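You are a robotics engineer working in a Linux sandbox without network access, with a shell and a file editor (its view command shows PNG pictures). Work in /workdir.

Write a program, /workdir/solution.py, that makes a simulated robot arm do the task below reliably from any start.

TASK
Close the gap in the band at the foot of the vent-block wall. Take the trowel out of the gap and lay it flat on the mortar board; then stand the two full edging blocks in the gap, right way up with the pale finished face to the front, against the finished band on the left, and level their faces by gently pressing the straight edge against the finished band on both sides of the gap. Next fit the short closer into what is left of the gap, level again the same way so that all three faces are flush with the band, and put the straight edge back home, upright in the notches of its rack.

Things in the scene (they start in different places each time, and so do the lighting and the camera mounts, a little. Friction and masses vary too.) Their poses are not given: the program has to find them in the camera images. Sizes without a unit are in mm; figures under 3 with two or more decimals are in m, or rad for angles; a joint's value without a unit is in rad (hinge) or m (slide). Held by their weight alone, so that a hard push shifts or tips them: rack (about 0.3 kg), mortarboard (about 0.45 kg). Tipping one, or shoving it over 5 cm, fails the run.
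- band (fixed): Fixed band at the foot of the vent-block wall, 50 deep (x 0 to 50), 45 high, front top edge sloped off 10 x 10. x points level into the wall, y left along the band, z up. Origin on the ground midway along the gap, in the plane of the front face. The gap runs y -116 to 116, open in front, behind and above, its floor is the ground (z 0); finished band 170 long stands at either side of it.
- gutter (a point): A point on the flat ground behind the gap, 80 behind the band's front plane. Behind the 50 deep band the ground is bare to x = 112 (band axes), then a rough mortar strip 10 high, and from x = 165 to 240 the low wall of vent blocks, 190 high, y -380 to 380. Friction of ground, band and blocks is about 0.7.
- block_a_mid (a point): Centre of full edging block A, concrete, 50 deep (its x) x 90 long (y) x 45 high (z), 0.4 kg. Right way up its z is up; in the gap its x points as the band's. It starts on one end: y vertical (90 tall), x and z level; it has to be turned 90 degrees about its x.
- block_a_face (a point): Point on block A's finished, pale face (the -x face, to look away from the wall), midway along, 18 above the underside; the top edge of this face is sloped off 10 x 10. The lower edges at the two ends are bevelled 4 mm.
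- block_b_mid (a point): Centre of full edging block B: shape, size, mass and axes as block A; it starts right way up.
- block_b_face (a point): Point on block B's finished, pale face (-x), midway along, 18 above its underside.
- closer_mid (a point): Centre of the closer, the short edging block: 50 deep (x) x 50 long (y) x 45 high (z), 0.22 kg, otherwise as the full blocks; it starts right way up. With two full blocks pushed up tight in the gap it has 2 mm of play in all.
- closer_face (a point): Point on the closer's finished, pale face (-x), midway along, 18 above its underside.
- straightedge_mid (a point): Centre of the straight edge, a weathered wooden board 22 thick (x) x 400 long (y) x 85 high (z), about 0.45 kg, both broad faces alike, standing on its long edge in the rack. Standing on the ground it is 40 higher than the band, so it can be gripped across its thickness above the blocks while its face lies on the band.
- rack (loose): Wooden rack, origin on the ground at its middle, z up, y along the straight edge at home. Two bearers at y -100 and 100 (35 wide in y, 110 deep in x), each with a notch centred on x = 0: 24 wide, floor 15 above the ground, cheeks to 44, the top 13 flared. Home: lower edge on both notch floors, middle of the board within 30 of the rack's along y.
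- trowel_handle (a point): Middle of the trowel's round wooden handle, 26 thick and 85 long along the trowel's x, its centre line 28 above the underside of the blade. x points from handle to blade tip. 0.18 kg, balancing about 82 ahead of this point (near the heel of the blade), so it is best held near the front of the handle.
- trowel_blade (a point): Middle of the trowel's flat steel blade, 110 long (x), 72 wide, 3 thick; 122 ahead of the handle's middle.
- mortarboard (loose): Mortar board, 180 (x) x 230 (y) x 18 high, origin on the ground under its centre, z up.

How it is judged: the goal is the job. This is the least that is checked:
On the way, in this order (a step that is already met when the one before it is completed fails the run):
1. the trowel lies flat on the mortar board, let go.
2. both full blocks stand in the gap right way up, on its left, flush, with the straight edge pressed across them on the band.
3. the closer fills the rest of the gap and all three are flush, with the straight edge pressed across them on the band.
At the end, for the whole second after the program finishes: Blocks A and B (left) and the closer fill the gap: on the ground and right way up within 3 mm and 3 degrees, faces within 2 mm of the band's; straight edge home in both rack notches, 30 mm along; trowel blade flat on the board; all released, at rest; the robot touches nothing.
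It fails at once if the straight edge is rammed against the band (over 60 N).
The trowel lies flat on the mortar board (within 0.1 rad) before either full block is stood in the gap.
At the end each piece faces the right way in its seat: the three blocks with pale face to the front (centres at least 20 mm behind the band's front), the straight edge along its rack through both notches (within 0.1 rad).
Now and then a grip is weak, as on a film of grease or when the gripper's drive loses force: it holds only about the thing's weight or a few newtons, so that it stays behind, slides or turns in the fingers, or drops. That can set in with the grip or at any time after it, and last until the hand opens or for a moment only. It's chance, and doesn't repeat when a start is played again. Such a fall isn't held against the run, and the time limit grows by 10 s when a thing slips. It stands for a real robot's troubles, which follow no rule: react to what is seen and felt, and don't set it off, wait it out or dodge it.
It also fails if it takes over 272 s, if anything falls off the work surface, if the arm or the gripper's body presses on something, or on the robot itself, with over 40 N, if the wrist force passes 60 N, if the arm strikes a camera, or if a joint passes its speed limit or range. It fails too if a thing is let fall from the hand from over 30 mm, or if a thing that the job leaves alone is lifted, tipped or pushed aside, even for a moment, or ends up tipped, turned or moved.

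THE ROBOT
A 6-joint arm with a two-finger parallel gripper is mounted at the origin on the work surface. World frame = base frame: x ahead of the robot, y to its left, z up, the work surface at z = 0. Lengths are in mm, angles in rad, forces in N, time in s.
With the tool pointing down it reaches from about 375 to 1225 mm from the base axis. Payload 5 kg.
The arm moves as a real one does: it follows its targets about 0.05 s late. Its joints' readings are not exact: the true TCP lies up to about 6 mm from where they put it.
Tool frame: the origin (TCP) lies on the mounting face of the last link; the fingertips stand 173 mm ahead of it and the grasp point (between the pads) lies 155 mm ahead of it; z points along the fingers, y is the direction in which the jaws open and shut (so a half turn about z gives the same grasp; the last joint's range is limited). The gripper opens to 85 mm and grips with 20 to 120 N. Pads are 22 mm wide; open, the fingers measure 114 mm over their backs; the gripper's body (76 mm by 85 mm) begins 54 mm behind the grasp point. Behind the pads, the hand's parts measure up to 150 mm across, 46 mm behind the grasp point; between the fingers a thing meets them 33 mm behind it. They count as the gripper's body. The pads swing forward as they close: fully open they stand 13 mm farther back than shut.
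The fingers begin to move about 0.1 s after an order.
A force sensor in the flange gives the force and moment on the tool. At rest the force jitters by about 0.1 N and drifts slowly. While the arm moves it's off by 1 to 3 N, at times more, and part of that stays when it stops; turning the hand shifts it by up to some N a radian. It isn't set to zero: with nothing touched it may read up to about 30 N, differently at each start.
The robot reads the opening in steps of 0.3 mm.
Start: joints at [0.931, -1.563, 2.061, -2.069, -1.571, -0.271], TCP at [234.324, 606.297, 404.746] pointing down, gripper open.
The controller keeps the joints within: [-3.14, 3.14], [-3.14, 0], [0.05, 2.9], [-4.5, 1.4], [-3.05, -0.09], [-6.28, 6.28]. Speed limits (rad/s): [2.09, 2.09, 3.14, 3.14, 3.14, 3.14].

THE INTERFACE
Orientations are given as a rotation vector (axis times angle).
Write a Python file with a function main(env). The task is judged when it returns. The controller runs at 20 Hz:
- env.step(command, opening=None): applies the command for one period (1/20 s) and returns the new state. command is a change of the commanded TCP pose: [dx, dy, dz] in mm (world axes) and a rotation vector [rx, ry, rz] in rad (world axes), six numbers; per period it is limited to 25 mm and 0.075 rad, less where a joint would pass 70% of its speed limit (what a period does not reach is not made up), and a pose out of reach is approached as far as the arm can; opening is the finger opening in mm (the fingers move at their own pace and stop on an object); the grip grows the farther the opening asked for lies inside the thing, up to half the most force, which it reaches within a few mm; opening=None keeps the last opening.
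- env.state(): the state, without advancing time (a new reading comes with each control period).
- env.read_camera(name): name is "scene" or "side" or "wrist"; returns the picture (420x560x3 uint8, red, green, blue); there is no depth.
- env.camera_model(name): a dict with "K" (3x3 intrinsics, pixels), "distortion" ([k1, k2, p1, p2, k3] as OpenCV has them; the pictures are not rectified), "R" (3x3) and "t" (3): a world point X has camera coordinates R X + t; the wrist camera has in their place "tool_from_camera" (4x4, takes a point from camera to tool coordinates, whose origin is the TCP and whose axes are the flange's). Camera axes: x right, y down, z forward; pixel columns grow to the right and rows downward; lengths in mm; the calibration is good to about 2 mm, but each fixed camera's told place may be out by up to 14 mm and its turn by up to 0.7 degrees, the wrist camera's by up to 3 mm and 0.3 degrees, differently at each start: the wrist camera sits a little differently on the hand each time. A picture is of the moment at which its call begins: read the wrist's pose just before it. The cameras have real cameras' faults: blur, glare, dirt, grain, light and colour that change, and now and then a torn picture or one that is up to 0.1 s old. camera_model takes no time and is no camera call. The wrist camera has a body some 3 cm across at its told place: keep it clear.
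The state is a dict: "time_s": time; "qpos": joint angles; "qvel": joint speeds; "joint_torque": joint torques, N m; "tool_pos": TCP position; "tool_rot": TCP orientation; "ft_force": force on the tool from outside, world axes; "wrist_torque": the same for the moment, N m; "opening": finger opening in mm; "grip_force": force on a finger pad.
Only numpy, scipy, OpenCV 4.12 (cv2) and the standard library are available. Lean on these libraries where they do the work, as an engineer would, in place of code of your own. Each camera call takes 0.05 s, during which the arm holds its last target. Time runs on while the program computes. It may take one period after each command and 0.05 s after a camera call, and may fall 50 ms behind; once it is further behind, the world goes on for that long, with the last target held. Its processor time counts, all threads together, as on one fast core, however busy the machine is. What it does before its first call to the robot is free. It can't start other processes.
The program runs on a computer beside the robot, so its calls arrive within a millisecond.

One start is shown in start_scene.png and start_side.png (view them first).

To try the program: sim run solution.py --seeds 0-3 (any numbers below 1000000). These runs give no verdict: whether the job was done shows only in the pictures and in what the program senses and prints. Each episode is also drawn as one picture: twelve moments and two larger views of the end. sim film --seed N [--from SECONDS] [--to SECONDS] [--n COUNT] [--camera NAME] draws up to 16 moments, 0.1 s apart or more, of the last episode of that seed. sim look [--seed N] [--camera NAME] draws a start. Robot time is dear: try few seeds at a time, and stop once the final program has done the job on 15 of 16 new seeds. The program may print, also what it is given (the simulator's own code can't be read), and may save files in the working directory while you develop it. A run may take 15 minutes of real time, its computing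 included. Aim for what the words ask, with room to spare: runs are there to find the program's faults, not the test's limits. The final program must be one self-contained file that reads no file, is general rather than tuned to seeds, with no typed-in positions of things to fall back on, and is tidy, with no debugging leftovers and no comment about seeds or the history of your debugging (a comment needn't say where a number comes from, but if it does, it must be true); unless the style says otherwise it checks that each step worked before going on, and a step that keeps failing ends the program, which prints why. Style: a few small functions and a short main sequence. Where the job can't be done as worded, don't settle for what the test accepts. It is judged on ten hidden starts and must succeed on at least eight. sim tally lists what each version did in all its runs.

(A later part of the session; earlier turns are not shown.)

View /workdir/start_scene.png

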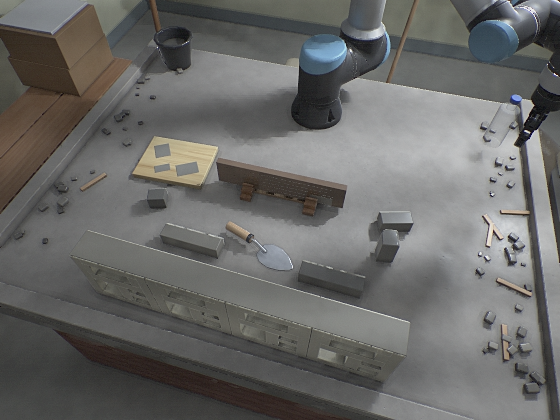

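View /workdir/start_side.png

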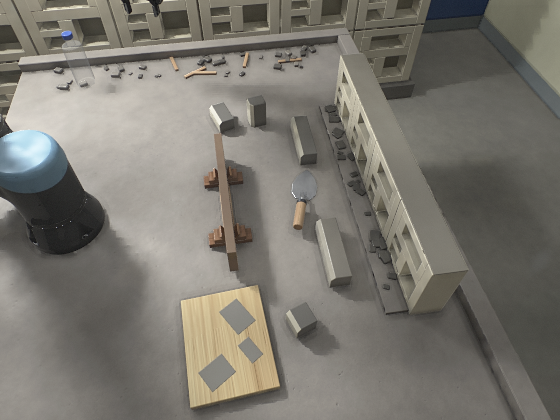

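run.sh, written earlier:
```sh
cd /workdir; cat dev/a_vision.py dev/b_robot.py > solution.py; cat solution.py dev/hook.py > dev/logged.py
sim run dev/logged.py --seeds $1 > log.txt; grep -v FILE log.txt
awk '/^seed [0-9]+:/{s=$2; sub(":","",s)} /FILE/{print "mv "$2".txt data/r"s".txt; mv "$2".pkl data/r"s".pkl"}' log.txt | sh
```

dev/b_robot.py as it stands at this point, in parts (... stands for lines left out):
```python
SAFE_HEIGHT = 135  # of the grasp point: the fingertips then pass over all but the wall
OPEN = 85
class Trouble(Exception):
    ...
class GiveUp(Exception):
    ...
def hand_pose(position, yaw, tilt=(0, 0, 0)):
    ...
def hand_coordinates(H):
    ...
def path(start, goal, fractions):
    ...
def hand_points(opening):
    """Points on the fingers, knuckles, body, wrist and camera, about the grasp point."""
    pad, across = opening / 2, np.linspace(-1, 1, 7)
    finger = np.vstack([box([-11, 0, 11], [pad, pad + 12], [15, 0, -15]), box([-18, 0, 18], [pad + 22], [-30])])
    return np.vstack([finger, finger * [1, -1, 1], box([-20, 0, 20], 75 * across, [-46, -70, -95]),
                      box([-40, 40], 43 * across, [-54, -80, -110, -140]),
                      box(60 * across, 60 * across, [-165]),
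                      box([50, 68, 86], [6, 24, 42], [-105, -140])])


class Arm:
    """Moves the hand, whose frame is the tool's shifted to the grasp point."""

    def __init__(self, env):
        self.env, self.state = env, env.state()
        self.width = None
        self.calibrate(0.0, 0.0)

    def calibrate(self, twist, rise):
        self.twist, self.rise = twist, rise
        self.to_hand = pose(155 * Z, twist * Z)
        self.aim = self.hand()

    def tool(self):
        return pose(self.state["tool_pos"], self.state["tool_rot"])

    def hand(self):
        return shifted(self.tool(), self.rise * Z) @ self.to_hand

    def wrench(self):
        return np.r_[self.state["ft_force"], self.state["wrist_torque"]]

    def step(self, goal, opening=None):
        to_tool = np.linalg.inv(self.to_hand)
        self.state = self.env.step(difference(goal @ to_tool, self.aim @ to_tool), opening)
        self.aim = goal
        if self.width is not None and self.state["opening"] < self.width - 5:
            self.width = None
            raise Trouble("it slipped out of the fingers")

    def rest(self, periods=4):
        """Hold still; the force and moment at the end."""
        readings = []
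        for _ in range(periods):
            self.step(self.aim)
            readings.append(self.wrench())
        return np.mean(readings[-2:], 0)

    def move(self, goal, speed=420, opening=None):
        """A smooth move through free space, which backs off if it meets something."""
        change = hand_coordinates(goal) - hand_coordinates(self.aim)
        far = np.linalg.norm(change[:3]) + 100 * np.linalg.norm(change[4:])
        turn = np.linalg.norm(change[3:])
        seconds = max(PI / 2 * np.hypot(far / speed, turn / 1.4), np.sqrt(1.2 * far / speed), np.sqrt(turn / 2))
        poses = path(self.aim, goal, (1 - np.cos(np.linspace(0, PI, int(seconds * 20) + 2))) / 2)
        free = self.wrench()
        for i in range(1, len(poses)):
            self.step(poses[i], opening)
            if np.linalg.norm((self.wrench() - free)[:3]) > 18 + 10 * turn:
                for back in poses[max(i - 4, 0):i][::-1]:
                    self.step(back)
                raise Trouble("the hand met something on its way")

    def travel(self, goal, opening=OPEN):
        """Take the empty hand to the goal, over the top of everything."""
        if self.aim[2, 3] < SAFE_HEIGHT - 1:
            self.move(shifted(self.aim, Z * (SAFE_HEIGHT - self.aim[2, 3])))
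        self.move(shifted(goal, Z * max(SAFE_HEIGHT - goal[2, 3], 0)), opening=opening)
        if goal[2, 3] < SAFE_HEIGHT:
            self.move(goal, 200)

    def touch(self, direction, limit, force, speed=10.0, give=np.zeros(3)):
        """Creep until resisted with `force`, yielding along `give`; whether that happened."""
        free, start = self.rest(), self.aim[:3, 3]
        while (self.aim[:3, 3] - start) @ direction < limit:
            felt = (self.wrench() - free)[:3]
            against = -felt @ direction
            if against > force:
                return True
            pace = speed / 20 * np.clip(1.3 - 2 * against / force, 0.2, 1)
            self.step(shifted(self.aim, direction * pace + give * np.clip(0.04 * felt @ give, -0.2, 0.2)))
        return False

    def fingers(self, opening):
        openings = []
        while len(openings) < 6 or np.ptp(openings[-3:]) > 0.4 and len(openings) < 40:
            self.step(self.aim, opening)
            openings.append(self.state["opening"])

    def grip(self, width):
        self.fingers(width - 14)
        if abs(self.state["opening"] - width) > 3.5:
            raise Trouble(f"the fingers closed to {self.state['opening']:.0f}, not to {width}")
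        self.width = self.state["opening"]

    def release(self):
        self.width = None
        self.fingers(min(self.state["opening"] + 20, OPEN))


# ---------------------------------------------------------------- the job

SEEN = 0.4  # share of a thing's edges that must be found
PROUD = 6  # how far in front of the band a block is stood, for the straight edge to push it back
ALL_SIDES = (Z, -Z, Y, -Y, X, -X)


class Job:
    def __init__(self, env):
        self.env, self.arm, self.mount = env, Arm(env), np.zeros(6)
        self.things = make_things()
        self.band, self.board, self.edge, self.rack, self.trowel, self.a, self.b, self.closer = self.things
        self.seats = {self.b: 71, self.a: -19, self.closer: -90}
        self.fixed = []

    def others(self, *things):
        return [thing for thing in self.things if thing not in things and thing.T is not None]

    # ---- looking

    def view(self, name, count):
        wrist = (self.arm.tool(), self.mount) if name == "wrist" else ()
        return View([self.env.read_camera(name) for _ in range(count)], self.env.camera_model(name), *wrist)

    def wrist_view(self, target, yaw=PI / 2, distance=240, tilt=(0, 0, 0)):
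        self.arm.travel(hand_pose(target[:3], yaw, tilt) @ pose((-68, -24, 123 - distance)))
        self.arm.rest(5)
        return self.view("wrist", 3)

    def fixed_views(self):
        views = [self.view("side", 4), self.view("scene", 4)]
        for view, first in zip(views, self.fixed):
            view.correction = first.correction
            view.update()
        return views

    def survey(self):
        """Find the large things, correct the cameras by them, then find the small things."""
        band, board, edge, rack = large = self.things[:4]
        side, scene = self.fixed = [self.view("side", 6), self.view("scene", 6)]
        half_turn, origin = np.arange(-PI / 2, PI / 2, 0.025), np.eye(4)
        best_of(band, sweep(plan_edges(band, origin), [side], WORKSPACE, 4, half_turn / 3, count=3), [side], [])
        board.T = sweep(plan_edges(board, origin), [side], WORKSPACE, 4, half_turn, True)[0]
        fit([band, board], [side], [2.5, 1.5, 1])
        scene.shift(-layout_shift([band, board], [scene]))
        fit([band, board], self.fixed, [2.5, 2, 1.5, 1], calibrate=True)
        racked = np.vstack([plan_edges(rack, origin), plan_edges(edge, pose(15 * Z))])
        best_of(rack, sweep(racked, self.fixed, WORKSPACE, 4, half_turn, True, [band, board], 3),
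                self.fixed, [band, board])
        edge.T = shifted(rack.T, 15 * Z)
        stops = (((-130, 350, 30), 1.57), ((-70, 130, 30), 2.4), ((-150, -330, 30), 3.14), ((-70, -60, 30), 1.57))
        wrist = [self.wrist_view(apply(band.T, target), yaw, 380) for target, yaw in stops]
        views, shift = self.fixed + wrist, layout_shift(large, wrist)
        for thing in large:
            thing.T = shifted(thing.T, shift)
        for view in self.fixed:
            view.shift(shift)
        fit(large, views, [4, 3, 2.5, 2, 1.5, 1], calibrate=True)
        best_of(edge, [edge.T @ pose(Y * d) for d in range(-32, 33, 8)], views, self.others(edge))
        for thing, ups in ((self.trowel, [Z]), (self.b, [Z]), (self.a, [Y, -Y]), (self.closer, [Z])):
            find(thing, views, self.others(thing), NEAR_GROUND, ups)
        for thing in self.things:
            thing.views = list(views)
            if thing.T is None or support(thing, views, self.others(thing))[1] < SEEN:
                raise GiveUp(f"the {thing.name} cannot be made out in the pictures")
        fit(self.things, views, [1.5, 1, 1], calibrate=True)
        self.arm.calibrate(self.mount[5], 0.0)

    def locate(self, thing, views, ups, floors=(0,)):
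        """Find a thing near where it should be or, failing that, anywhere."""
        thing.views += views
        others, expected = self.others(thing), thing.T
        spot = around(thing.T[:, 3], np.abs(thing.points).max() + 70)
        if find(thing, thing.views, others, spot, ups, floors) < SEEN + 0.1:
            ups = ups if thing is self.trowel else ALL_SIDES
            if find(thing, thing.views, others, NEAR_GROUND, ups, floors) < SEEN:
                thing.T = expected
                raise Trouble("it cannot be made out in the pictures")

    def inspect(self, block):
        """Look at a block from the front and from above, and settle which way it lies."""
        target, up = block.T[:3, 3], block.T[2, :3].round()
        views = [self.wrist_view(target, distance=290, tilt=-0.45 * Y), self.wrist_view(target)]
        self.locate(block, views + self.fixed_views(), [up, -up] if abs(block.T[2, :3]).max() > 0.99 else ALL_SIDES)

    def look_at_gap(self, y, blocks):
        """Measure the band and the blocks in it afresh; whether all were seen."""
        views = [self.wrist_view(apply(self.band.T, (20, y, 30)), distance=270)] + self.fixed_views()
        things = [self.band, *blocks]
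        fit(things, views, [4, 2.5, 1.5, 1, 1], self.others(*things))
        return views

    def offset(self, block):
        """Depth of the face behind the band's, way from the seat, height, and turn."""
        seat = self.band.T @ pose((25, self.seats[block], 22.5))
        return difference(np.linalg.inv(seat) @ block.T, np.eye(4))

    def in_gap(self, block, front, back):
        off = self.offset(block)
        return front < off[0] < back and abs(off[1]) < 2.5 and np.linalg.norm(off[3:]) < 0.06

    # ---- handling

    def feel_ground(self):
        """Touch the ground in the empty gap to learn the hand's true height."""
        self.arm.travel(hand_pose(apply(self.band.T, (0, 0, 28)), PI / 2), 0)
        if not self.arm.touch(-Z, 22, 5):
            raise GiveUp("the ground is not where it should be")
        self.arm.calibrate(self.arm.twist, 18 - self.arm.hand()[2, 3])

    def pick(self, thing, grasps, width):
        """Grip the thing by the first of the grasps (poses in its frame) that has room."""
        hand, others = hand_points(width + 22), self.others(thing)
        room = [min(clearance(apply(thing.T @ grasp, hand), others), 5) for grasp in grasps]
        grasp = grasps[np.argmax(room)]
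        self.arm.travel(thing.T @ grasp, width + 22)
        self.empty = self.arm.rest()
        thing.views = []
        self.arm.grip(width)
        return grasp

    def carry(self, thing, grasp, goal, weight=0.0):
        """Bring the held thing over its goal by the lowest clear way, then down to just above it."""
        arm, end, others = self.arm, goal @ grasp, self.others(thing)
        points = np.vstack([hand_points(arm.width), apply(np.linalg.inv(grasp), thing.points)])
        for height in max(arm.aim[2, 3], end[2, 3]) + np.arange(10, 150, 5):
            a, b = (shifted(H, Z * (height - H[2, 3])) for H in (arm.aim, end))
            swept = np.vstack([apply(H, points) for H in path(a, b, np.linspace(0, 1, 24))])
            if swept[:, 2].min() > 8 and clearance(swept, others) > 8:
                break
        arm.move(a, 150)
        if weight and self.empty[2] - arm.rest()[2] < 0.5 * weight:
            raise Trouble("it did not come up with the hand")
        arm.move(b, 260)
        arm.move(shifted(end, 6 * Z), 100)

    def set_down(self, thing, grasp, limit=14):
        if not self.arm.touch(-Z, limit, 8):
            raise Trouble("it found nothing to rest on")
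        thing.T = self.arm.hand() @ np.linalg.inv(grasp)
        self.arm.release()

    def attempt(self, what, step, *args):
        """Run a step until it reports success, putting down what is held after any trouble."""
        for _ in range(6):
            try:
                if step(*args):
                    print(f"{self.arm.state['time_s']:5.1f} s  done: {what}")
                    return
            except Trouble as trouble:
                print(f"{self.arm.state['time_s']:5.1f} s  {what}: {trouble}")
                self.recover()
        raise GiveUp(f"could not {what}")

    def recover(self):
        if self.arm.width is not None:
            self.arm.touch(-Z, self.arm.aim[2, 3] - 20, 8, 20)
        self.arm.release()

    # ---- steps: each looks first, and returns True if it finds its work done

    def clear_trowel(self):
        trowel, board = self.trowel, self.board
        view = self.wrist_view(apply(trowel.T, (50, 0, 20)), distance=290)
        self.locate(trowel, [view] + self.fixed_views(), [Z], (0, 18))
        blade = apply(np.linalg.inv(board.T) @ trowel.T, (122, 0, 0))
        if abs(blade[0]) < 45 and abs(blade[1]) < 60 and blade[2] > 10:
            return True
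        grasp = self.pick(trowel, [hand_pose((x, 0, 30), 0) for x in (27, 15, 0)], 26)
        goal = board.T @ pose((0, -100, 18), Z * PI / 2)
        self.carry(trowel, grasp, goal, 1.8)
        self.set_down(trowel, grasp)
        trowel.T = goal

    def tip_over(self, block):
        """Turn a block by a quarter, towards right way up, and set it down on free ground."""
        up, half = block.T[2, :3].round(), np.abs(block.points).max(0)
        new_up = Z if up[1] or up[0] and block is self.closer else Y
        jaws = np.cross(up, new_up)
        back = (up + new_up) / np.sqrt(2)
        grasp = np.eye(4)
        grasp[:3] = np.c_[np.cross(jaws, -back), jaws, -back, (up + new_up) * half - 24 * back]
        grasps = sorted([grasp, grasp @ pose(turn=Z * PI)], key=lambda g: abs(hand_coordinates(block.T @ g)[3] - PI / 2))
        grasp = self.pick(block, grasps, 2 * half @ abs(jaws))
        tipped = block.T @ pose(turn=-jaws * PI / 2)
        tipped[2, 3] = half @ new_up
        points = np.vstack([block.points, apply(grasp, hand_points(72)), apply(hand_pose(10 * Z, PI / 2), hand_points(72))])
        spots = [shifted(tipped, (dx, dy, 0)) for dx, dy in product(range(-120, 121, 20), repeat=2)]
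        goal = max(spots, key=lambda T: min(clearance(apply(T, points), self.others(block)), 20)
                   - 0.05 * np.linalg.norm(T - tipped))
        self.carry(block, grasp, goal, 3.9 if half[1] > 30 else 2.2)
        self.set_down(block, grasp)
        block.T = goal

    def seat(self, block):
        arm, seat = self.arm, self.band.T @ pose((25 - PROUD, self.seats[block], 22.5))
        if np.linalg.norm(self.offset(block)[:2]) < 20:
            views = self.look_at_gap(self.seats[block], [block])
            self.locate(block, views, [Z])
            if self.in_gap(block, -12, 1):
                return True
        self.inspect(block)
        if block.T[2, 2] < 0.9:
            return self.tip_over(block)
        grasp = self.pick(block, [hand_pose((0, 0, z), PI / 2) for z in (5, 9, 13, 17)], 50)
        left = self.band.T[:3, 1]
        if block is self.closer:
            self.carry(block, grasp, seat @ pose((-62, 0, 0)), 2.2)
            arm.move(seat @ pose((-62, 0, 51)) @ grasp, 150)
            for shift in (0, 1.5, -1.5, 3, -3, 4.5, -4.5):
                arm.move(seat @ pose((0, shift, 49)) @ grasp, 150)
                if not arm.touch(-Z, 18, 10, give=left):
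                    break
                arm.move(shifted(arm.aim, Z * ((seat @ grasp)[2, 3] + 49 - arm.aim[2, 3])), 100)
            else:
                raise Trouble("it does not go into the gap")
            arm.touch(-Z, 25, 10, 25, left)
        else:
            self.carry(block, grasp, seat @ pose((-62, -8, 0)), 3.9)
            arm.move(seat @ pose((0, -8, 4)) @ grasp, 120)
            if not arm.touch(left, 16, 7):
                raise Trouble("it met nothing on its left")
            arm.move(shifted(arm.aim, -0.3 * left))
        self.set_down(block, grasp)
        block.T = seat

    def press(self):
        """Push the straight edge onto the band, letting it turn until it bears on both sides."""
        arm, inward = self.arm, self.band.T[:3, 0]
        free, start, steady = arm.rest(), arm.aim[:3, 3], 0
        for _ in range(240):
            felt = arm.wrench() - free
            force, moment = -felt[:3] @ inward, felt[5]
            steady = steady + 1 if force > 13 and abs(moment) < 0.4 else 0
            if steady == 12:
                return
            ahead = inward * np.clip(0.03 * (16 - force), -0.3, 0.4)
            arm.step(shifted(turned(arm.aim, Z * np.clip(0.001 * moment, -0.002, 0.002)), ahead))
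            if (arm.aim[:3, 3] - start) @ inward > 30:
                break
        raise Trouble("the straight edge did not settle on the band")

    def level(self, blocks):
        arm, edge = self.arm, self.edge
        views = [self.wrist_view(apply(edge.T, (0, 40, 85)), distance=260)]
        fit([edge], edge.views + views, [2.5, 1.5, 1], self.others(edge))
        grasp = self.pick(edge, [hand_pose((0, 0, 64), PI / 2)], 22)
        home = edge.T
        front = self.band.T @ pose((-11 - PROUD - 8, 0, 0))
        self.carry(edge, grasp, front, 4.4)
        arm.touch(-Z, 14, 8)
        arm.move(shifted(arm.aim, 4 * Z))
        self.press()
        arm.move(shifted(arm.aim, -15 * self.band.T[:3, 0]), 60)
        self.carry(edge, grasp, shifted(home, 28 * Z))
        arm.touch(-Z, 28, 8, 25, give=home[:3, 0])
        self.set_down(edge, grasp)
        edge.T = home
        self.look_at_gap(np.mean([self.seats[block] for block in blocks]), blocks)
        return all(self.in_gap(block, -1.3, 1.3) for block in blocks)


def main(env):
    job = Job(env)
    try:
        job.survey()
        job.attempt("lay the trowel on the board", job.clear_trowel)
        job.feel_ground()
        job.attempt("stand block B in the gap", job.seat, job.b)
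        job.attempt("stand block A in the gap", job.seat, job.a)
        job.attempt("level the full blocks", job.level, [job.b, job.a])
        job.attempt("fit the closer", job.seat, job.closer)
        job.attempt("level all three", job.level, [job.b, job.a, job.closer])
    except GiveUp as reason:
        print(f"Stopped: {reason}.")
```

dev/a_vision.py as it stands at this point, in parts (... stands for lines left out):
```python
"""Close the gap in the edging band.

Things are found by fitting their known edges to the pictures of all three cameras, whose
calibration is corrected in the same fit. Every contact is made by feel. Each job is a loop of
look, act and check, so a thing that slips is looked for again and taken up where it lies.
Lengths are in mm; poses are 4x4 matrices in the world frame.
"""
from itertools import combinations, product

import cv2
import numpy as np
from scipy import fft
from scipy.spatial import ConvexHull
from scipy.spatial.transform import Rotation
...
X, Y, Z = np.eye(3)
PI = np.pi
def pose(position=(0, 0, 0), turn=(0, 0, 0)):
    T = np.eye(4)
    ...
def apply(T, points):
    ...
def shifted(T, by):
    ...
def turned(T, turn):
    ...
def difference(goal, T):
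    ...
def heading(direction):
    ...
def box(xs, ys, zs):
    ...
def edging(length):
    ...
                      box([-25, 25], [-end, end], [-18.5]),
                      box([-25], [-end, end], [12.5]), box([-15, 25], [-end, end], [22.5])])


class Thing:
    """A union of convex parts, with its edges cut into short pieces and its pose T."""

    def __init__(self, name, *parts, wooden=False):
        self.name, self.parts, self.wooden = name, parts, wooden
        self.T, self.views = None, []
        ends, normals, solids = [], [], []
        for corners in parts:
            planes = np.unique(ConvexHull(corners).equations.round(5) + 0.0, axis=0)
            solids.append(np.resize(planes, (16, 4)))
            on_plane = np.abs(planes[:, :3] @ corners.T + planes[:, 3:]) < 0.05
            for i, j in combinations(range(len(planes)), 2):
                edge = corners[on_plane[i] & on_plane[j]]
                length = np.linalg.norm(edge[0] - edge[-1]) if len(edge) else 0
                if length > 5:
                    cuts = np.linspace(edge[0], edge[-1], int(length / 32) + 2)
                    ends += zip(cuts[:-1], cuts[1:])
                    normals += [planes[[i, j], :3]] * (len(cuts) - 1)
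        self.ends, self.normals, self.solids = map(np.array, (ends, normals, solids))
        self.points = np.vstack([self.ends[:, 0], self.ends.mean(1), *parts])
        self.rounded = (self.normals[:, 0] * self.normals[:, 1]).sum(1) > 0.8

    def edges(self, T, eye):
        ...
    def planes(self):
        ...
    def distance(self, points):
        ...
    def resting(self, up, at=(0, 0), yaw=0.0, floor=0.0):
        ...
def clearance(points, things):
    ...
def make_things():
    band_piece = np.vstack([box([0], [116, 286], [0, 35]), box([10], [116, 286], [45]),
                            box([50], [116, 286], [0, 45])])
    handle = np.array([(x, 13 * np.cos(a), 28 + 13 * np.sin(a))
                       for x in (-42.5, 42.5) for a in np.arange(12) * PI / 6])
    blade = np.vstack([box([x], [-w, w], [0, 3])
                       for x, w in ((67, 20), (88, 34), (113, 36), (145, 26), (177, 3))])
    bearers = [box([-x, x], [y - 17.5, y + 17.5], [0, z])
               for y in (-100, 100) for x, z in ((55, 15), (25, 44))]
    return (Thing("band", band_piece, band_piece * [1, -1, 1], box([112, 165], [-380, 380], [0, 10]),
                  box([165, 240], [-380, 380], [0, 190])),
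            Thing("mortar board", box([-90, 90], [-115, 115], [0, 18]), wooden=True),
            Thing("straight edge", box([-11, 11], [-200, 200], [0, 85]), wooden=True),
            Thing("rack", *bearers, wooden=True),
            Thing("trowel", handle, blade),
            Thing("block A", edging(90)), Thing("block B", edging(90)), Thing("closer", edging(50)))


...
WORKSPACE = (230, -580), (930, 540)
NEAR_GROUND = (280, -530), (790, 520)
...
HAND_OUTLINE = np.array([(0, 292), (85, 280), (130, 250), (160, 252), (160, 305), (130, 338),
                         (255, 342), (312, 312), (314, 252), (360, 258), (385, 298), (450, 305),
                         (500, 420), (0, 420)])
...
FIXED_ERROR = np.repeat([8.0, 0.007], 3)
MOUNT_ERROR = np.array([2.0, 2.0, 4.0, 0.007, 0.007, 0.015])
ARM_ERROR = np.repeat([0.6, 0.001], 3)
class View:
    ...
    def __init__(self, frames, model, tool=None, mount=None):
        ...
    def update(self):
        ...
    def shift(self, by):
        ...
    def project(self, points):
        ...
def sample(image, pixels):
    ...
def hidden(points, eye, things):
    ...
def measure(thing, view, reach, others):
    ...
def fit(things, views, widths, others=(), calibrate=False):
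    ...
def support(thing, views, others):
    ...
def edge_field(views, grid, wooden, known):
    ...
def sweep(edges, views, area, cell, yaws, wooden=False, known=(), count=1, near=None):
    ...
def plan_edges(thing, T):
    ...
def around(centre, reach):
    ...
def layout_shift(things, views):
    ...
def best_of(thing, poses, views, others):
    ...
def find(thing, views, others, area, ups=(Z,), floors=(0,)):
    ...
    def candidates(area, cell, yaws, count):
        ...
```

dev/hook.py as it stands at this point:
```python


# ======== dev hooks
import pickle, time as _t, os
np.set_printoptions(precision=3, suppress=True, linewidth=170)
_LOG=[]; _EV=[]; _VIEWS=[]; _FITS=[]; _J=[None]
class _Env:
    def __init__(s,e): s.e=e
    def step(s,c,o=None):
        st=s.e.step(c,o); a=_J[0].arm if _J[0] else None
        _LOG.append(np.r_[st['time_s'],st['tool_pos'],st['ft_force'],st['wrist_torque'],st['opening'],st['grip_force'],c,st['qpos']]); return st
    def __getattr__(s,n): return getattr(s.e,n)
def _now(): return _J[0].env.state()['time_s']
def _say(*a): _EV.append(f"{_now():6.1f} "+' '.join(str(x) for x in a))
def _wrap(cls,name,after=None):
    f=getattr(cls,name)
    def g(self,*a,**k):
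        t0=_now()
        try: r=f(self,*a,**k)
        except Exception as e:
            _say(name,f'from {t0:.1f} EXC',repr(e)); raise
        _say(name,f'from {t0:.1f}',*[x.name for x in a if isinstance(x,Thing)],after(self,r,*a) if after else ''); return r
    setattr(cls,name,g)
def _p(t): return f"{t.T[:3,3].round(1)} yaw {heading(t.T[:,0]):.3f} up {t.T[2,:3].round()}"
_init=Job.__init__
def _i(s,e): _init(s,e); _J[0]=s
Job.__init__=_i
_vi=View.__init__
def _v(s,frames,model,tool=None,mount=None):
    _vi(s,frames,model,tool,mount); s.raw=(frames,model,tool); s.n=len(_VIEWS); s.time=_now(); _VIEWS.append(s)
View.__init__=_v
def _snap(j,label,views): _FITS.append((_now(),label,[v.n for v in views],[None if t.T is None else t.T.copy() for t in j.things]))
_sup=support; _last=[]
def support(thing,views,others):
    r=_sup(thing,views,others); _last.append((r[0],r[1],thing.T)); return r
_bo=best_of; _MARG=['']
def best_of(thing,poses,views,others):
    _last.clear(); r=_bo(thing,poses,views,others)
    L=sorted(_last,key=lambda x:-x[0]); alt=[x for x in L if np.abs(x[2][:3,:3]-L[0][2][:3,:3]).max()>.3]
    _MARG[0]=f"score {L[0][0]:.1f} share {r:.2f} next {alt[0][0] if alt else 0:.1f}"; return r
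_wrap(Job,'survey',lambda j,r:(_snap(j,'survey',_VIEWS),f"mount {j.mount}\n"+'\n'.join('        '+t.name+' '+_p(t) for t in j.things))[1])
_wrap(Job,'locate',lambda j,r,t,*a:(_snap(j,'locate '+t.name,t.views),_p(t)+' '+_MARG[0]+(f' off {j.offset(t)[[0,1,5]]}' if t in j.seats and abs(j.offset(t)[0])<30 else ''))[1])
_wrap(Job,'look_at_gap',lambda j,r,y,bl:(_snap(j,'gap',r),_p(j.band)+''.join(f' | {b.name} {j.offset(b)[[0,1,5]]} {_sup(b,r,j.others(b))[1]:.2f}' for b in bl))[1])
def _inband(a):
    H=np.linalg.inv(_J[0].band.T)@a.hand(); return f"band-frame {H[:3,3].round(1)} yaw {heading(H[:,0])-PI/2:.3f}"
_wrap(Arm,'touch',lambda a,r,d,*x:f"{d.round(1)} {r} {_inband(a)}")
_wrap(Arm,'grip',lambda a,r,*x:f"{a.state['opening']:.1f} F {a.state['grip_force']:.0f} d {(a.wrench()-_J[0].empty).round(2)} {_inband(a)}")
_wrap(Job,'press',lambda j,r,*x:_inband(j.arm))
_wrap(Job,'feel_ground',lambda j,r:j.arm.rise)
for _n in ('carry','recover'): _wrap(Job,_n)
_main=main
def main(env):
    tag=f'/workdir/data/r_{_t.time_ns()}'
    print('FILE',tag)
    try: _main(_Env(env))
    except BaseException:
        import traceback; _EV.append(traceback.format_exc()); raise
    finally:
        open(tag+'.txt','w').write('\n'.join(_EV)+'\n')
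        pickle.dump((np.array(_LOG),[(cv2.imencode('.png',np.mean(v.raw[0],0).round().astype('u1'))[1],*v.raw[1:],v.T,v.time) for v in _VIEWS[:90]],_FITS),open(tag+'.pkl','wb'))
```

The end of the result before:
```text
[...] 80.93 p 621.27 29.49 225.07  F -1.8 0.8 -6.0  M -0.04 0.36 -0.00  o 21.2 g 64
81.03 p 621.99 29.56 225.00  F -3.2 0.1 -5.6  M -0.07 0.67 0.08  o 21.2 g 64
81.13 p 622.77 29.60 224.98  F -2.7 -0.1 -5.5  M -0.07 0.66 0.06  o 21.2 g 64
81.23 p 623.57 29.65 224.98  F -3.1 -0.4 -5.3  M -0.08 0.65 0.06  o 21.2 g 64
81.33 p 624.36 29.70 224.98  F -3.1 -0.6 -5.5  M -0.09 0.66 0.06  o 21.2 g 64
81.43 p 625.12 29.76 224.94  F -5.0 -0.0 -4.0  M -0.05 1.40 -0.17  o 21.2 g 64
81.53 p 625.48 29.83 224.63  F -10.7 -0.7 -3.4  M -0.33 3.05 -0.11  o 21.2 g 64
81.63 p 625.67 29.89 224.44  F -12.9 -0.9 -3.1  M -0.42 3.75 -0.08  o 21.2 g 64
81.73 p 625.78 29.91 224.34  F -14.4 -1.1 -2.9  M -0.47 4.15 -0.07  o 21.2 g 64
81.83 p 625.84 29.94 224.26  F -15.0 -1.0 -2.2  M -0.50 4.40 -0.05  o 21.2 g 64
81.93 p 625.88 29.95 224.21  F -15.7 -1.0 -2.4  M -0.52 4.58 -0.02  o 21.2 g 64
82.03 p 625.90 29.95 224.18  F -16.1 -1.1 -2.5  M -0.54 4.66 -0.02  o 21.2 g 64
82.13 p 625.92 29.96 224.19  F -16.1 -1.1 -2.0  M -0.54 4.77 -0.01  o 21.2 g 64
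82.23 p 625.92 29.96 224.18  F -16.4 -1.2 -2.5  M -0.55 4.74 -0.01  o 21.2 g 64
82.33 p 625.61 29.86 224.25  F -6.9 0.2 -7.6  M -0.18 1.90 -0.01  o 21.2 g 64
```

```bash
cd /workdir; python3 - <<'E'
s=open('dev/b_robot.py').read()
def rep(a,b,new):
    global s
    i=s.index(a); j=s.index(b,i) if b else len(s); s=s[:i]+new+s[j:]
rep("    def __init__(self, env):\n        self.env, self.state","    def tool(self)",'''    def __init__(self, env):
        self.env, self.state = env, env.state()
        self.to_hand, self.rise, self.width = pose(155 * Z), 0.0, None
        self.aim = self.hand()

    def correct(self, twist=0.0, rise=0.0):
        """Allow for the hand being turned further, or standing higher, than the joints say."""
        self.to_hand, self.rise = self.to_hand @ pose(turn=twist * Z), self.rise + rise
        self.aim = shifted(self.aim, rise * Z) @ pose(turn=twist * Z)

''')
rep("    def move(self, goal","    def travel(",'''    def move(self, goal, speed=420, opening=None, wary=False):
        """A smooth move through free space, which backs off if it meets something.

        A wary move stops as soon as what is held brushes a thing or comes to rest on it.
        """
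        change = hand_coordinates(goal) - hand_coordinates(self.aim)
        far = np.linalg.norm(change[:3]) + 100 * np.linalg.norm(change[4:])
        turn = np.linalg.norm(change[3:])
        seconds = max(PI / 2 * np.hypot(far / speed, turn / 1.4), np.sqrt(1.2 * far / speed), np.sqrt(turn / 2))
        poses = path(self.aim, goal, (1 - np.cos(np.linspace(0, PI, int(seconds * 20) + 2))) / 2)
        free, smooth = self.rest(3) if wary else self.wrench(), np.zeros(6)
        for i in range(1, len(poses)):
            self.step(poses[i], opening)
            felt = self.wrench() - free
            smooth += 0.5 * (felt - smooth)
            brushed = wary and (np.linalg.norm(smooth[3:]) > 0.25 or smooth[2] > 3)
            if brushed or np.linalg.norm(felt[:3]) > 18 + 10 * turn:
                for back in poses[max(i - 3, 0):i][::-1]:
                    self.step(back)
                raise Trouble("it met something on its way")

''')
s=s.replace('''            if against > force:
                return True
''','''            if against > force:
                self.step(shifted(self.aim, direction * ((self.hand() - self.aim)[:3, 3] @ direction)))
                return True
''')
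s=s.replace("self.arm.calibrate(self.mount[5], 0.0)","self.arm.correct(twist=self.mount[5])").replace("self.arm.calibrate(self.arm.twist, 18 - self.arm.hand()[2, 3])","self.arm.correct(rise=18 - self.arm.hand()[2, 3])")
s=s.replace("        self.fixed = []\n","        self.fixed, self.empty = [], None\n")
rep("    def locate(self","    def look_at_gap",'''    def locate(self, thing, views, ups=(Z,), floors=(0,)):
        """Find a thing near where it should be or, failing that, anywhere."""
        thing.views += views
        others, expected = self.others(thing), thing.T
        spot = around(thing.T[:, 3], np.abs(thing.points).max() + 70)
        if find(thing, thing.views, others, spot, ups, floors) < SEEN + 0.1:
            if thing in self.seats:
                ups, floors = ALL_SIDES, (0,)
            if find(thing, thing.views, others, NEAR_GROUND, ups, floors) < SEEN:
                thing.T = expected
                raise Trouble("it cannot be made out in the pictures")

''')
rep("    def look_at_gap","    def offset",'''    def look_at_gap(self, blocks):
        """Measure the band and the blocks in it afresh."""
        middle = np.mean([self.seats[block] for block in blocks])
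        views = [self.wrist_view(apply(self.band.T, (20, middle, 30)), distance=270)] + self.fixed_views()
        things = [self.band, *blocks]
        fit(things, views, [4, 2.5, 1.5, 1, 1], self.others(*things))
        return views

''')
rep("    def in_gap","    # ---- handling",'''    def in_seat(self, block, front, back):
        off = self.offset(block)
        return front < off[0] < back and abs(off[1]) < 3.5 and abs(off[2]) < 1 and np.linalg.norm(off[3:]) < 0.06

''')
rep("    def pick(self","def main",'''    def pick(self, thing, grasps, width):
        """Grip the thing by the first of the grasps (poses in its frame) that has room."""
        hand, others = hand_points(width + 22), self.others(thing)
        room = [min(clearance(apply(thing.T @ grasp, hand), others), 5) for grasp in grasps]
        thing.grasp = grasps[np.argmax(room)]
        self.arm.travel(thing.T @ thing.grasp, width + 22)
        self.empty = self.arm.rest()
        self.held, thing.views = thing, []
        self.arm.grip(width)

    def check_weight(self):
        if self.empty[2] - self.arm.rest()[2] < 0.5 * self.held.weight:
            raise Trouble("it does not hang from the hand")

    def carry(self, *stops, speed=240):
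        """Take what is held over each stop, as low as is clear, and down to just above the last."""
        arm, thing = self.arm, self.held
        points = np.vstack([hand_points(arm.width), apply(np.linalg.inv(thing.grasp), thing.points)])
        for stop in stops:
            end = stop @ thing.grasp
            for height in end[2, 3] + np.arange(10, 150, 4):
                a, b = (shifted(H, Z * (height - H[2, 3])) for H in (arm.aim, end))
                swept = np.vstack([apply(H, points) for H in path(a, b, np.linspace(0, 1, 30))])
                if swept[:, 2].min() > 8 and clearance(swept, self.others(thing)) > 8:
                    break
            arm.move(a, 150)
            if stop is stops[0]:
                self.check_weight()
            arm.move(b, speed)
        arm.move(shifted(end, 8 * Z), 80)

    def set_down(self, limit=14):
        self.arm.touch(-Z, limit, 8)
        self.let_go()

    def let_go(self):
        """Open the hand, and expect what it held to lie under it."""
        thing, self.held = self.held, None
        if thing is not None:
            up = (self.arm.aim @ np.linalg.inv(thing.grasp))
            thing.T = shifted(up, Z * (thing.T[2, 3] - up[2, 3]))
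        self.arm.release()

    def attempt(self, what, step, *args):
        """Run a step until it reports success, putting down what is held after any trouble."""
        for _ in range(7):
            try:
                if step(*args):
                    print(f"{self.arm.state['time_s']:5.1f} s  done: {what}")
                    return
            except Trouble as trouble:
                print(f"{self.arm.state['time_s']:5.1f} s  {what}: {trouble}")
                self.recover()
        raise GiveUp(f"could not {what}")

    def recover(self):
        arm, thing = self.arm, self.held
        with suppress(Trouble):
            if arm.width is not None:
                if thing is self.edge:
                    self.bring_edge_to_safety()
                lowest = apply(arm.aim @ np.linalg.inv(thing.grasp), thing.points)[:, 2].min()
                arm.touch(-Z, lowest + 2, 8, 16)
        if thing is not None:
            thing.sure = False
            self.let_go()

    # ---- steps: each looks first, and returns True if it finds its work done

    def clear_trowel(self):
        trowel, board = self.trowel, self.board
        view = self.wrist_view(apply(trowel.T, (50, 0, 20)), distance=290)
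        self.locate(trowel, [view] + self.fixed_views(), floors=(0, 18))
        blade = apply(np.linalg.inv(board.T) @ trowel.T, (122, 0, 0))
        if abs(blade[0]) < 45 and abs(blade[1]) < 55 and blade[2] > 10:
            return True
        self.pick(trowel, [hand_pose((x, 0, 30), 0) for x in (27, 15, 0)], 26)
        goal = board.T @ pose((0, -100, 18), Z * PI / 2)
        beside = apply(np.linalg.inv(self.band.T), goal[:3, 3])[1]
        self.carry(self.band.T @ pose((-65, beside, 18), Z * PI / 2), goal)
        self.set_down()
        trowel.T = goal

    def turn_upright(self, block):
        """Look at a block from the front and from above; tip it over unless it is right way up."""
        target, up = block.T[:3, 3], block.T[2, :3].round()
        views = [self.wrist_view(target, distance=290, tilt=-0.45 * Y), self.wrist_view(target)]
        self.locate(block, views + self.fixed_views(), [up, -up] if block.sure else ALL_SIDES)
        block.sure = True
        if block.T[2, 2] > 0.9:
            return True
        self.tip_over(block)

    def tip_over(self, block):
        """Turn a block by a quarter, towards right way up, and set it down on free ground."""
        up, half = block.T[2, :3].round(), np.abs(block.points).max(0)
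        new_up = Z if up[1] or up[0] and block is self.closer else Y
        jaws, back = np.cross(up, new_up), (up + new_up) / np.sqrt(2)
        grasp = np.eye(4)
        grasp[:3] = np.c_[np.cross(back, jaws), jaws, -back, (up + new_up) * half - 24 * back]
        grasps = [grasp, grasp @ pose(turn=Z * PI)]
        grasps.sort(key=lambda g: abs(hand_coordinates(block.T @ g)[3] - PI / 2))
        tipped = block.T @ pose(turn=-jaws * PI / 2)
        tipped[2, 3] = half @ new_up
        self.pick(block, grasps, 2 * half @ abs(jaws))
        points = np.vstack([block.points, apply(block.grasp, hand_points(72))])
        spots = [shifted(tipped, (dx, dy, 0)) for dx, dy in product(range(-120, 121, 20), repeat=2)]
        goal = max(spots, key=lambda T: min(clearance(apply(T, points), self.others(block)), 40)
                   - 0.15 * np.linalg.norm(T - tipped))
        self.carry(goal)
        self.set_down()
        block.T = goal

    def seat(self, block):
        """Stand a block in its place in the gap, a little proud of the band."""
        if np.linalg.norm(self.offset(block)[:2]) < 20:
            self.locate(block, self.look_at_gap([block]))
            if self.in_seat(block, -12, 1):
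                return True
        if not self.turn_upright(block):
            return False
        seat = self.band.T @ pose((25 - PROUD, self.seats[block], 22.5))
        sides = (0,) if block is self.closer else (0, 15, -15)
        self.pick(block, [hand_pose((0, y, z), PI / 2) for y in sides for z in (5, 9, 13, 17)], 50)
        if self.in_seat(block, -25, 25):
            self.arm.move(shifted(self.arm.aim, seat[:3, 0] * (-PROUD - self.offset(block)[0])), 30)
        elif block is self.closer:
            self.lower_into_slot(seat)
        else:
            self.push_up_left(seat)
        self.set_down()
        block.T = seat

    def push_up_left(self, seat):
        """Bring the held block into the gap from the front and slide it up to its neighbour."""
        self.carry(seat @ pose((-62, -8, 0)))
        self.arm.move(seat @ pose((0, -8, 4)) @ self.held.grasp, 120)
        if not self.arm.touch(seat[:3, 1], 16, 7):
            raise Trouble("it met nothing on its left")

    def lower_into_slot(self, seat):
        """Lower the held block between its neighbours, trying to either side if it lands on one."""
        arm, grasp = self.arm, self.held.grasp
        self.carry(seat @ pose((-62, 0, 0)))
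        arm.move(seat @ pose((-62, 0, 57)) @ grasp, 120)
        self.check_weight()
        arm.move(seat @ pose((0, 0, 57)) @ grasp, 70, wary=True)
        for side in (0, 1.5, -1.5, 3, -3, 4.5, -4.5):
            arm.move(seat @ pose((0, side, arm.aim[2, 3] - (seat @ grasp)[2, 3])) @ grasp, 30)
            arm.touch(-Z, arm.aim[2, 3] - (seat @ grasp)[2, 3] - 4, 10, 15, give=seat[:3, 1])
            if arm.aim[2, 3] - (seat @ grasp)[2, 3] < 25:
                return
            arm.move(shifted(arm.aim, 9 * Z), 60)
        raise Trouble("it does not go into the gap")

    def way_out(self):
        """The straight edge's poses from over its notches, down the bearers' steps, to the ground."""
        return [self.home @ pose((x, 0, z)) for x, z in ((0, 39), (42, 39), (78, 10), (90, -5))]

    def bring_edge_to_safety(self):
        """Move the held straight edge over its notches or over open ground, where it can stand."""
        arm, grasp = self.arm, self.edge.grasp
        outward = np.linalg.inv(self.home)[0]
        if outward @ arm.aim[:, 3] < 12:
            arm.move(shifted(arm.aim, -self.home[:3, 0] * (outward @ arm.aim[:, 3])), 40)
            return
        for T in self.way_out():
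            if outward @ T[:, 3] > outward @ arm.aim[:, 3]:
                arm.move(T @ grasp, 60)
        arm.move(shifted(arm.aim, self.band.T[:3, 0] * min(-35 - np.linalg.inv(self.band.T)[0] @ arm.aim[:, 3], 0)), 40)

    def look_at_edge(self):
        """Measure the straight edge and its rack afresh; whether it is at home."""
        edge, rack = self.edge, self.rack
        views = [self.wrist_view(apply(edge.T, (0, y, 85)), distance=280) for y in (-70, 130)] + self.fixed_views()
        fit([rack], views, [4, 2.5, 1.5, 1], self.others(rack))
        under_hand = shifted(edge.T, -Z * edge.T[2, 3])
        poses = [T @ pose((x, 0, z)) for T, z in ((under_hand, 0), (under_hand, 15)) for x in (0, -8, 8, -16, 16)]
        if best_of(edge, poses, views, self.others(edge)) < SEEN:
            raise GiveUp("the straight edge has fallen over, and the hand cannot span its width")
        off = difference(np.linalg.inv(rack.T) @ edge.T, pose(15 * Z))
        at_home = abs(off[0]) < 5 and abs(off[1]) < 22 and abs(off[2]) < 1
        self.home = edge.T if at_home else rack.T @ pose(15 * Z)
        return at_home

    def sound_edge(self):
        """Touch the held straight edge on the ground to make sure that it has not slid."""
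        landed = self.arm.touch(-Z, 12, 8)
        if not landed or self.arm.aim[2, 3] > self.edge.grasp[2, 3] + 6:
            raise Trouble("the straight edge slid in the fingers")
        self.arm.move(shifted(self.arm.aim, 4 * Z))

    def press(self):
        """Push the straight edge onto the band, letting it turn until it bears on both sides."""
        arm, inward = self.arm, self.band.T[:3, 0]
        free, start, steady = arm.rest(), arm.aim[:3, 3], 0
        for _ in range(240):
            felt = arm.wrench() - free
            force, moment = -felt[:3] @ inward, felt[5]
            steady = steady + 1 if force > 13 and abs(moment) < 0.4 else 0
            if steady == 15:
                return
            ahead = inward * np.clip(0.03 * (16 - force), -0.3, 0.4)
            arm.step(shifted(turned(arm.aim, Z * np.clip(0.001 * moment, -0.002, 0.002)), ahead))
            if (arm.aim[:3, 3] - start) @ inward > 30 or arm.state["opening"] > arm.width + 3:
                break
        raise Trouble("the straight edge did not settle on the band")

    def level(self, blocks):
        """Seat the blocks, press the straight edge across them, put it home and check the faces."""
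        arm, edge = self.arm, self.edge
        for block in blocks:
            if not self.in_seat(block, -12, 1.5):
                self.attempt(f"stand {block.name} in the gap", self.seat, block)
        at_home = self.look_at_edge()
        self.pick(edge, [hand_pose((0, 0, 64), PI / 2)], 22)
        way = [T @ edge.grasp for T in self.way_out()]
        if at_home:
            arm.move(way[0], 80)
            self.check_weight()
            for H in way[1:]:
                arm.move(H, 70, wary=True)
        self.carry(self.band.T @ pose((-19 - PROUD - 5, 0, 0)), speed=120)
        self.sound_edge()
        self.press()
        arm.move(shifted(arm.aim, -20 * self.band.T[:3, 0]), 40)
        self.carry(self.home @ pose((90, 0, -15)), speed=120)
        self.sound_edge()
        for H in way[::-1]:
            arm.move(H, 70, wary=True)
            self.check_weight()
        arm.touch(-Z, 42, 8, 15, give=self.home[:3, 0])
        self.let_go()
        edge.T = self.home
        at_home = self.look_at_edge()
        self.look_at_gap(blocks)
        return at_home and all(self.in_seat(block, -1.5, 1.5) for block in blocks)


''')
rep("        job.attempt(\"stand block B","    except GiveUp",'''        job.attempt("turn block A right way up", job.turn_upright, job.a)
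        job.attempt("level the two full blocks", job.level, [job.b, job.a])
        job.attempt("level all three blocks", job.level, [job.b, job.a, job.closer])
''')
s=s.replace("self.fixed, self.empty = [], None","self.fixed, self.held, self.empty, self.home = [], None, None, None")
open('dev/b_robot.py','w').write(s)
s=open('dev/a_vision.py').read()
s=s.replace("from itertools","from contextlib import suppress\nfrom itertools")
s=s.replace('''wooden=False):
        self.name, self.parts, self.wooden = name, parts, wooden
        self.T, self.views = None, []
''','''weight=0.0):
        self.name, self.parts, self.weight = name, parts, weight
        self.T, self.grasp = None, None
        self.views = []  # those taken since it was last touched
        self.sure = True  # False after a slip, when it may lie on any side
''').replace('[0, 18]), wooden=True)','[0, 18]))').replace('[0, 85]), wooden=True)','[0, 85]), weight=4.4)').replace("*bearers, wooden=True)","*bearers)").replace("handle, blade),","handle, blade, weight=1.8),").replace('''Thing("block A", edging(90)), Thing("block B", edging(90)), Thing("closer", edging(50)))''','''Thing("block A", edging(90), weight=3.9),
            Thing("block B", edging(90), weight=3.9),
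            Thing("closer", edging(50), weight=2.2))''')
open('dev/a_vision.py','w').write(s)
s=open('dev/hook.py').read()
s=s.replace("lambda j,r,y,bl:","lambda j,r,bl:").replace("for _n in ('carry','recover')","_wrap(Job,'look_at_edge',lambda j,r:(_snap(j,'edge',_VIEWS[-4:]),f'{r} {_p(j.edge)} rack {_p(j.rack)} {_MARG[0]}')[1])\nfor _n in ('recover',)")
open('dev/hook.py','w').write(s)
E
cat > dev/slips.py <<'E'
import pickle,sys,numpy as np
for s in sys.argv[1:]:
    L=pickle.load(open(f'data/r{s}.pkl','rb'))[0]
    g=L[:,11]; on=np.flatnonzero(g>45)
    for seg in np.split(on,np.flatnonzero(np.diff(on)>1)+1):
        if len(seg): print(s,'%.2f-%.2f g %.0f..%.0f o %.1f..%.1f then'%(L[seg[0],0],L[seg[-1],0],g[seg].min(),g[seg].max(),L[seg,10].min(),L[seg,10].max()),g[seg[-1]+1:seg[-1]+5].round(),L[seg[-1]+1:seg[-1]+5,10].round(1))
E
python3 dev/slips.py 1; sh dev/run.sh 2-4
```

```text
1 16.56-23.98 g 59..60 o 24.2..24.2 then [0. 0. 0. 0.] [30.2 37.5 43.5 44.1]
1 38.25-43.80 g 62..65 o 49.2..49.2 then [0. 0. 0. 0.] [54.9 62.3 68.5 69.1]
1 52.38-57.91 g 62..64 o 49.2..49.2 then [0. 0. 0. 0.] [54.9 62.3 68.5 69.1]
1 64.33-70.44 g 62..65 o 49.0..49.2 then [0. 0. 0. 0.] [54.9 62.3 68.5 69.1]
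1 76.03-76.28 g 59..59 o 21.5..21.5 then [40. 36. 64. 64.] [21.5 21.5 21.2 21.2]
1 76.43-86.58 g 64..66 o 21.2..21.2 then [0. 0. 0. 0.] [27.2 34.5 40.8 41.1]
1 95.51-95.86 g 62..64 o 49.0..49.2 then [39. 27. 25. 25.] [49.5 49.5 49.5 49.5]
1 98.21-103.16 g 69..71 o 48.7..48.7 then [0. 0. 0. 0.] [54.7 61.7 68.  68.5]
1 108.55-120.09 g 59..62 o 21.2..21.5 then [0. 0. 0. 0.] [27.2 34.5 40.8 41.3]
seed 2: ran (161.46 s, 9.06 s of it while the program computed)
  peaks (forces smoothed over 0.04 s; joint_speed as a share of its limit): {'wrist_N': 25.44, 'joint_speed': 0.47}
  printed:
     25.1 s  done: lay the trowel on the board
     30.6 s  turn block A right way up: it met something on its way
     46.1 s  done: turn block A right way up
     60.5 s  done: stand block B in the gap
     75.4 s  done: stand block A in the gap
    107.6 s  done: level the two full blocks
    126.7 s  done: stand closer in the gap
    158.8 s  done: level all three blocks
seed 3: ran (162.47 s, 9.37 s of it while the program computed)
  peaks (forces smoothed over 0.04 s; joint_speed as a share of its limit): {'wrist_N': 23.75, 'joint_speed': 0.46}
  printed:
     25.6 s  done: lay the trowel on the board
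     30.9 s  turn block A right way up: it met something on its way
     46.7 s  done: turn block A right way up
     60.1 s  done: stand block B in the gap
     77.8 s  done: stand block A in the gap
    109.7 s  done: level the two full blocks
    127.6 s  done: stand closer in the gap
    159.6 s  done: level all three blocks
seed 4: ran (180.44 s, 10.04 s of it while the program computed)
  peaks (forces smoothed over 0.04 s; joint_speed as a share of its limit): {'wrist_N': 24.35, 'joint_speed': 0.47}
  printed:
     25.0 s  done: lay the trowel on the board
     30.4 s  turn block A right way up: it met something on its way
     46.4 s  done: turn block A right way up
     53.4 s  stand block B in the gap: it slipped out of the fingers
     68.6 s  done: stand block B in the gap
     83.2 s  done: stand block A in the gap
    114.5 s  done: level the two full blocks
    133.0 s  done: stand closer in the gap
    149.8 s  level all three blocks: it met something on its way
    177.8 s  done: level all three blocks
seed 2 drawn, picture: /workdir/pics/film_21_2.png
seed 3 drawn, picture: /workdir/pics/film_21_3.png
seed 4 drawn, picture: /workdir/pics/film_21_4.png
3 run
```

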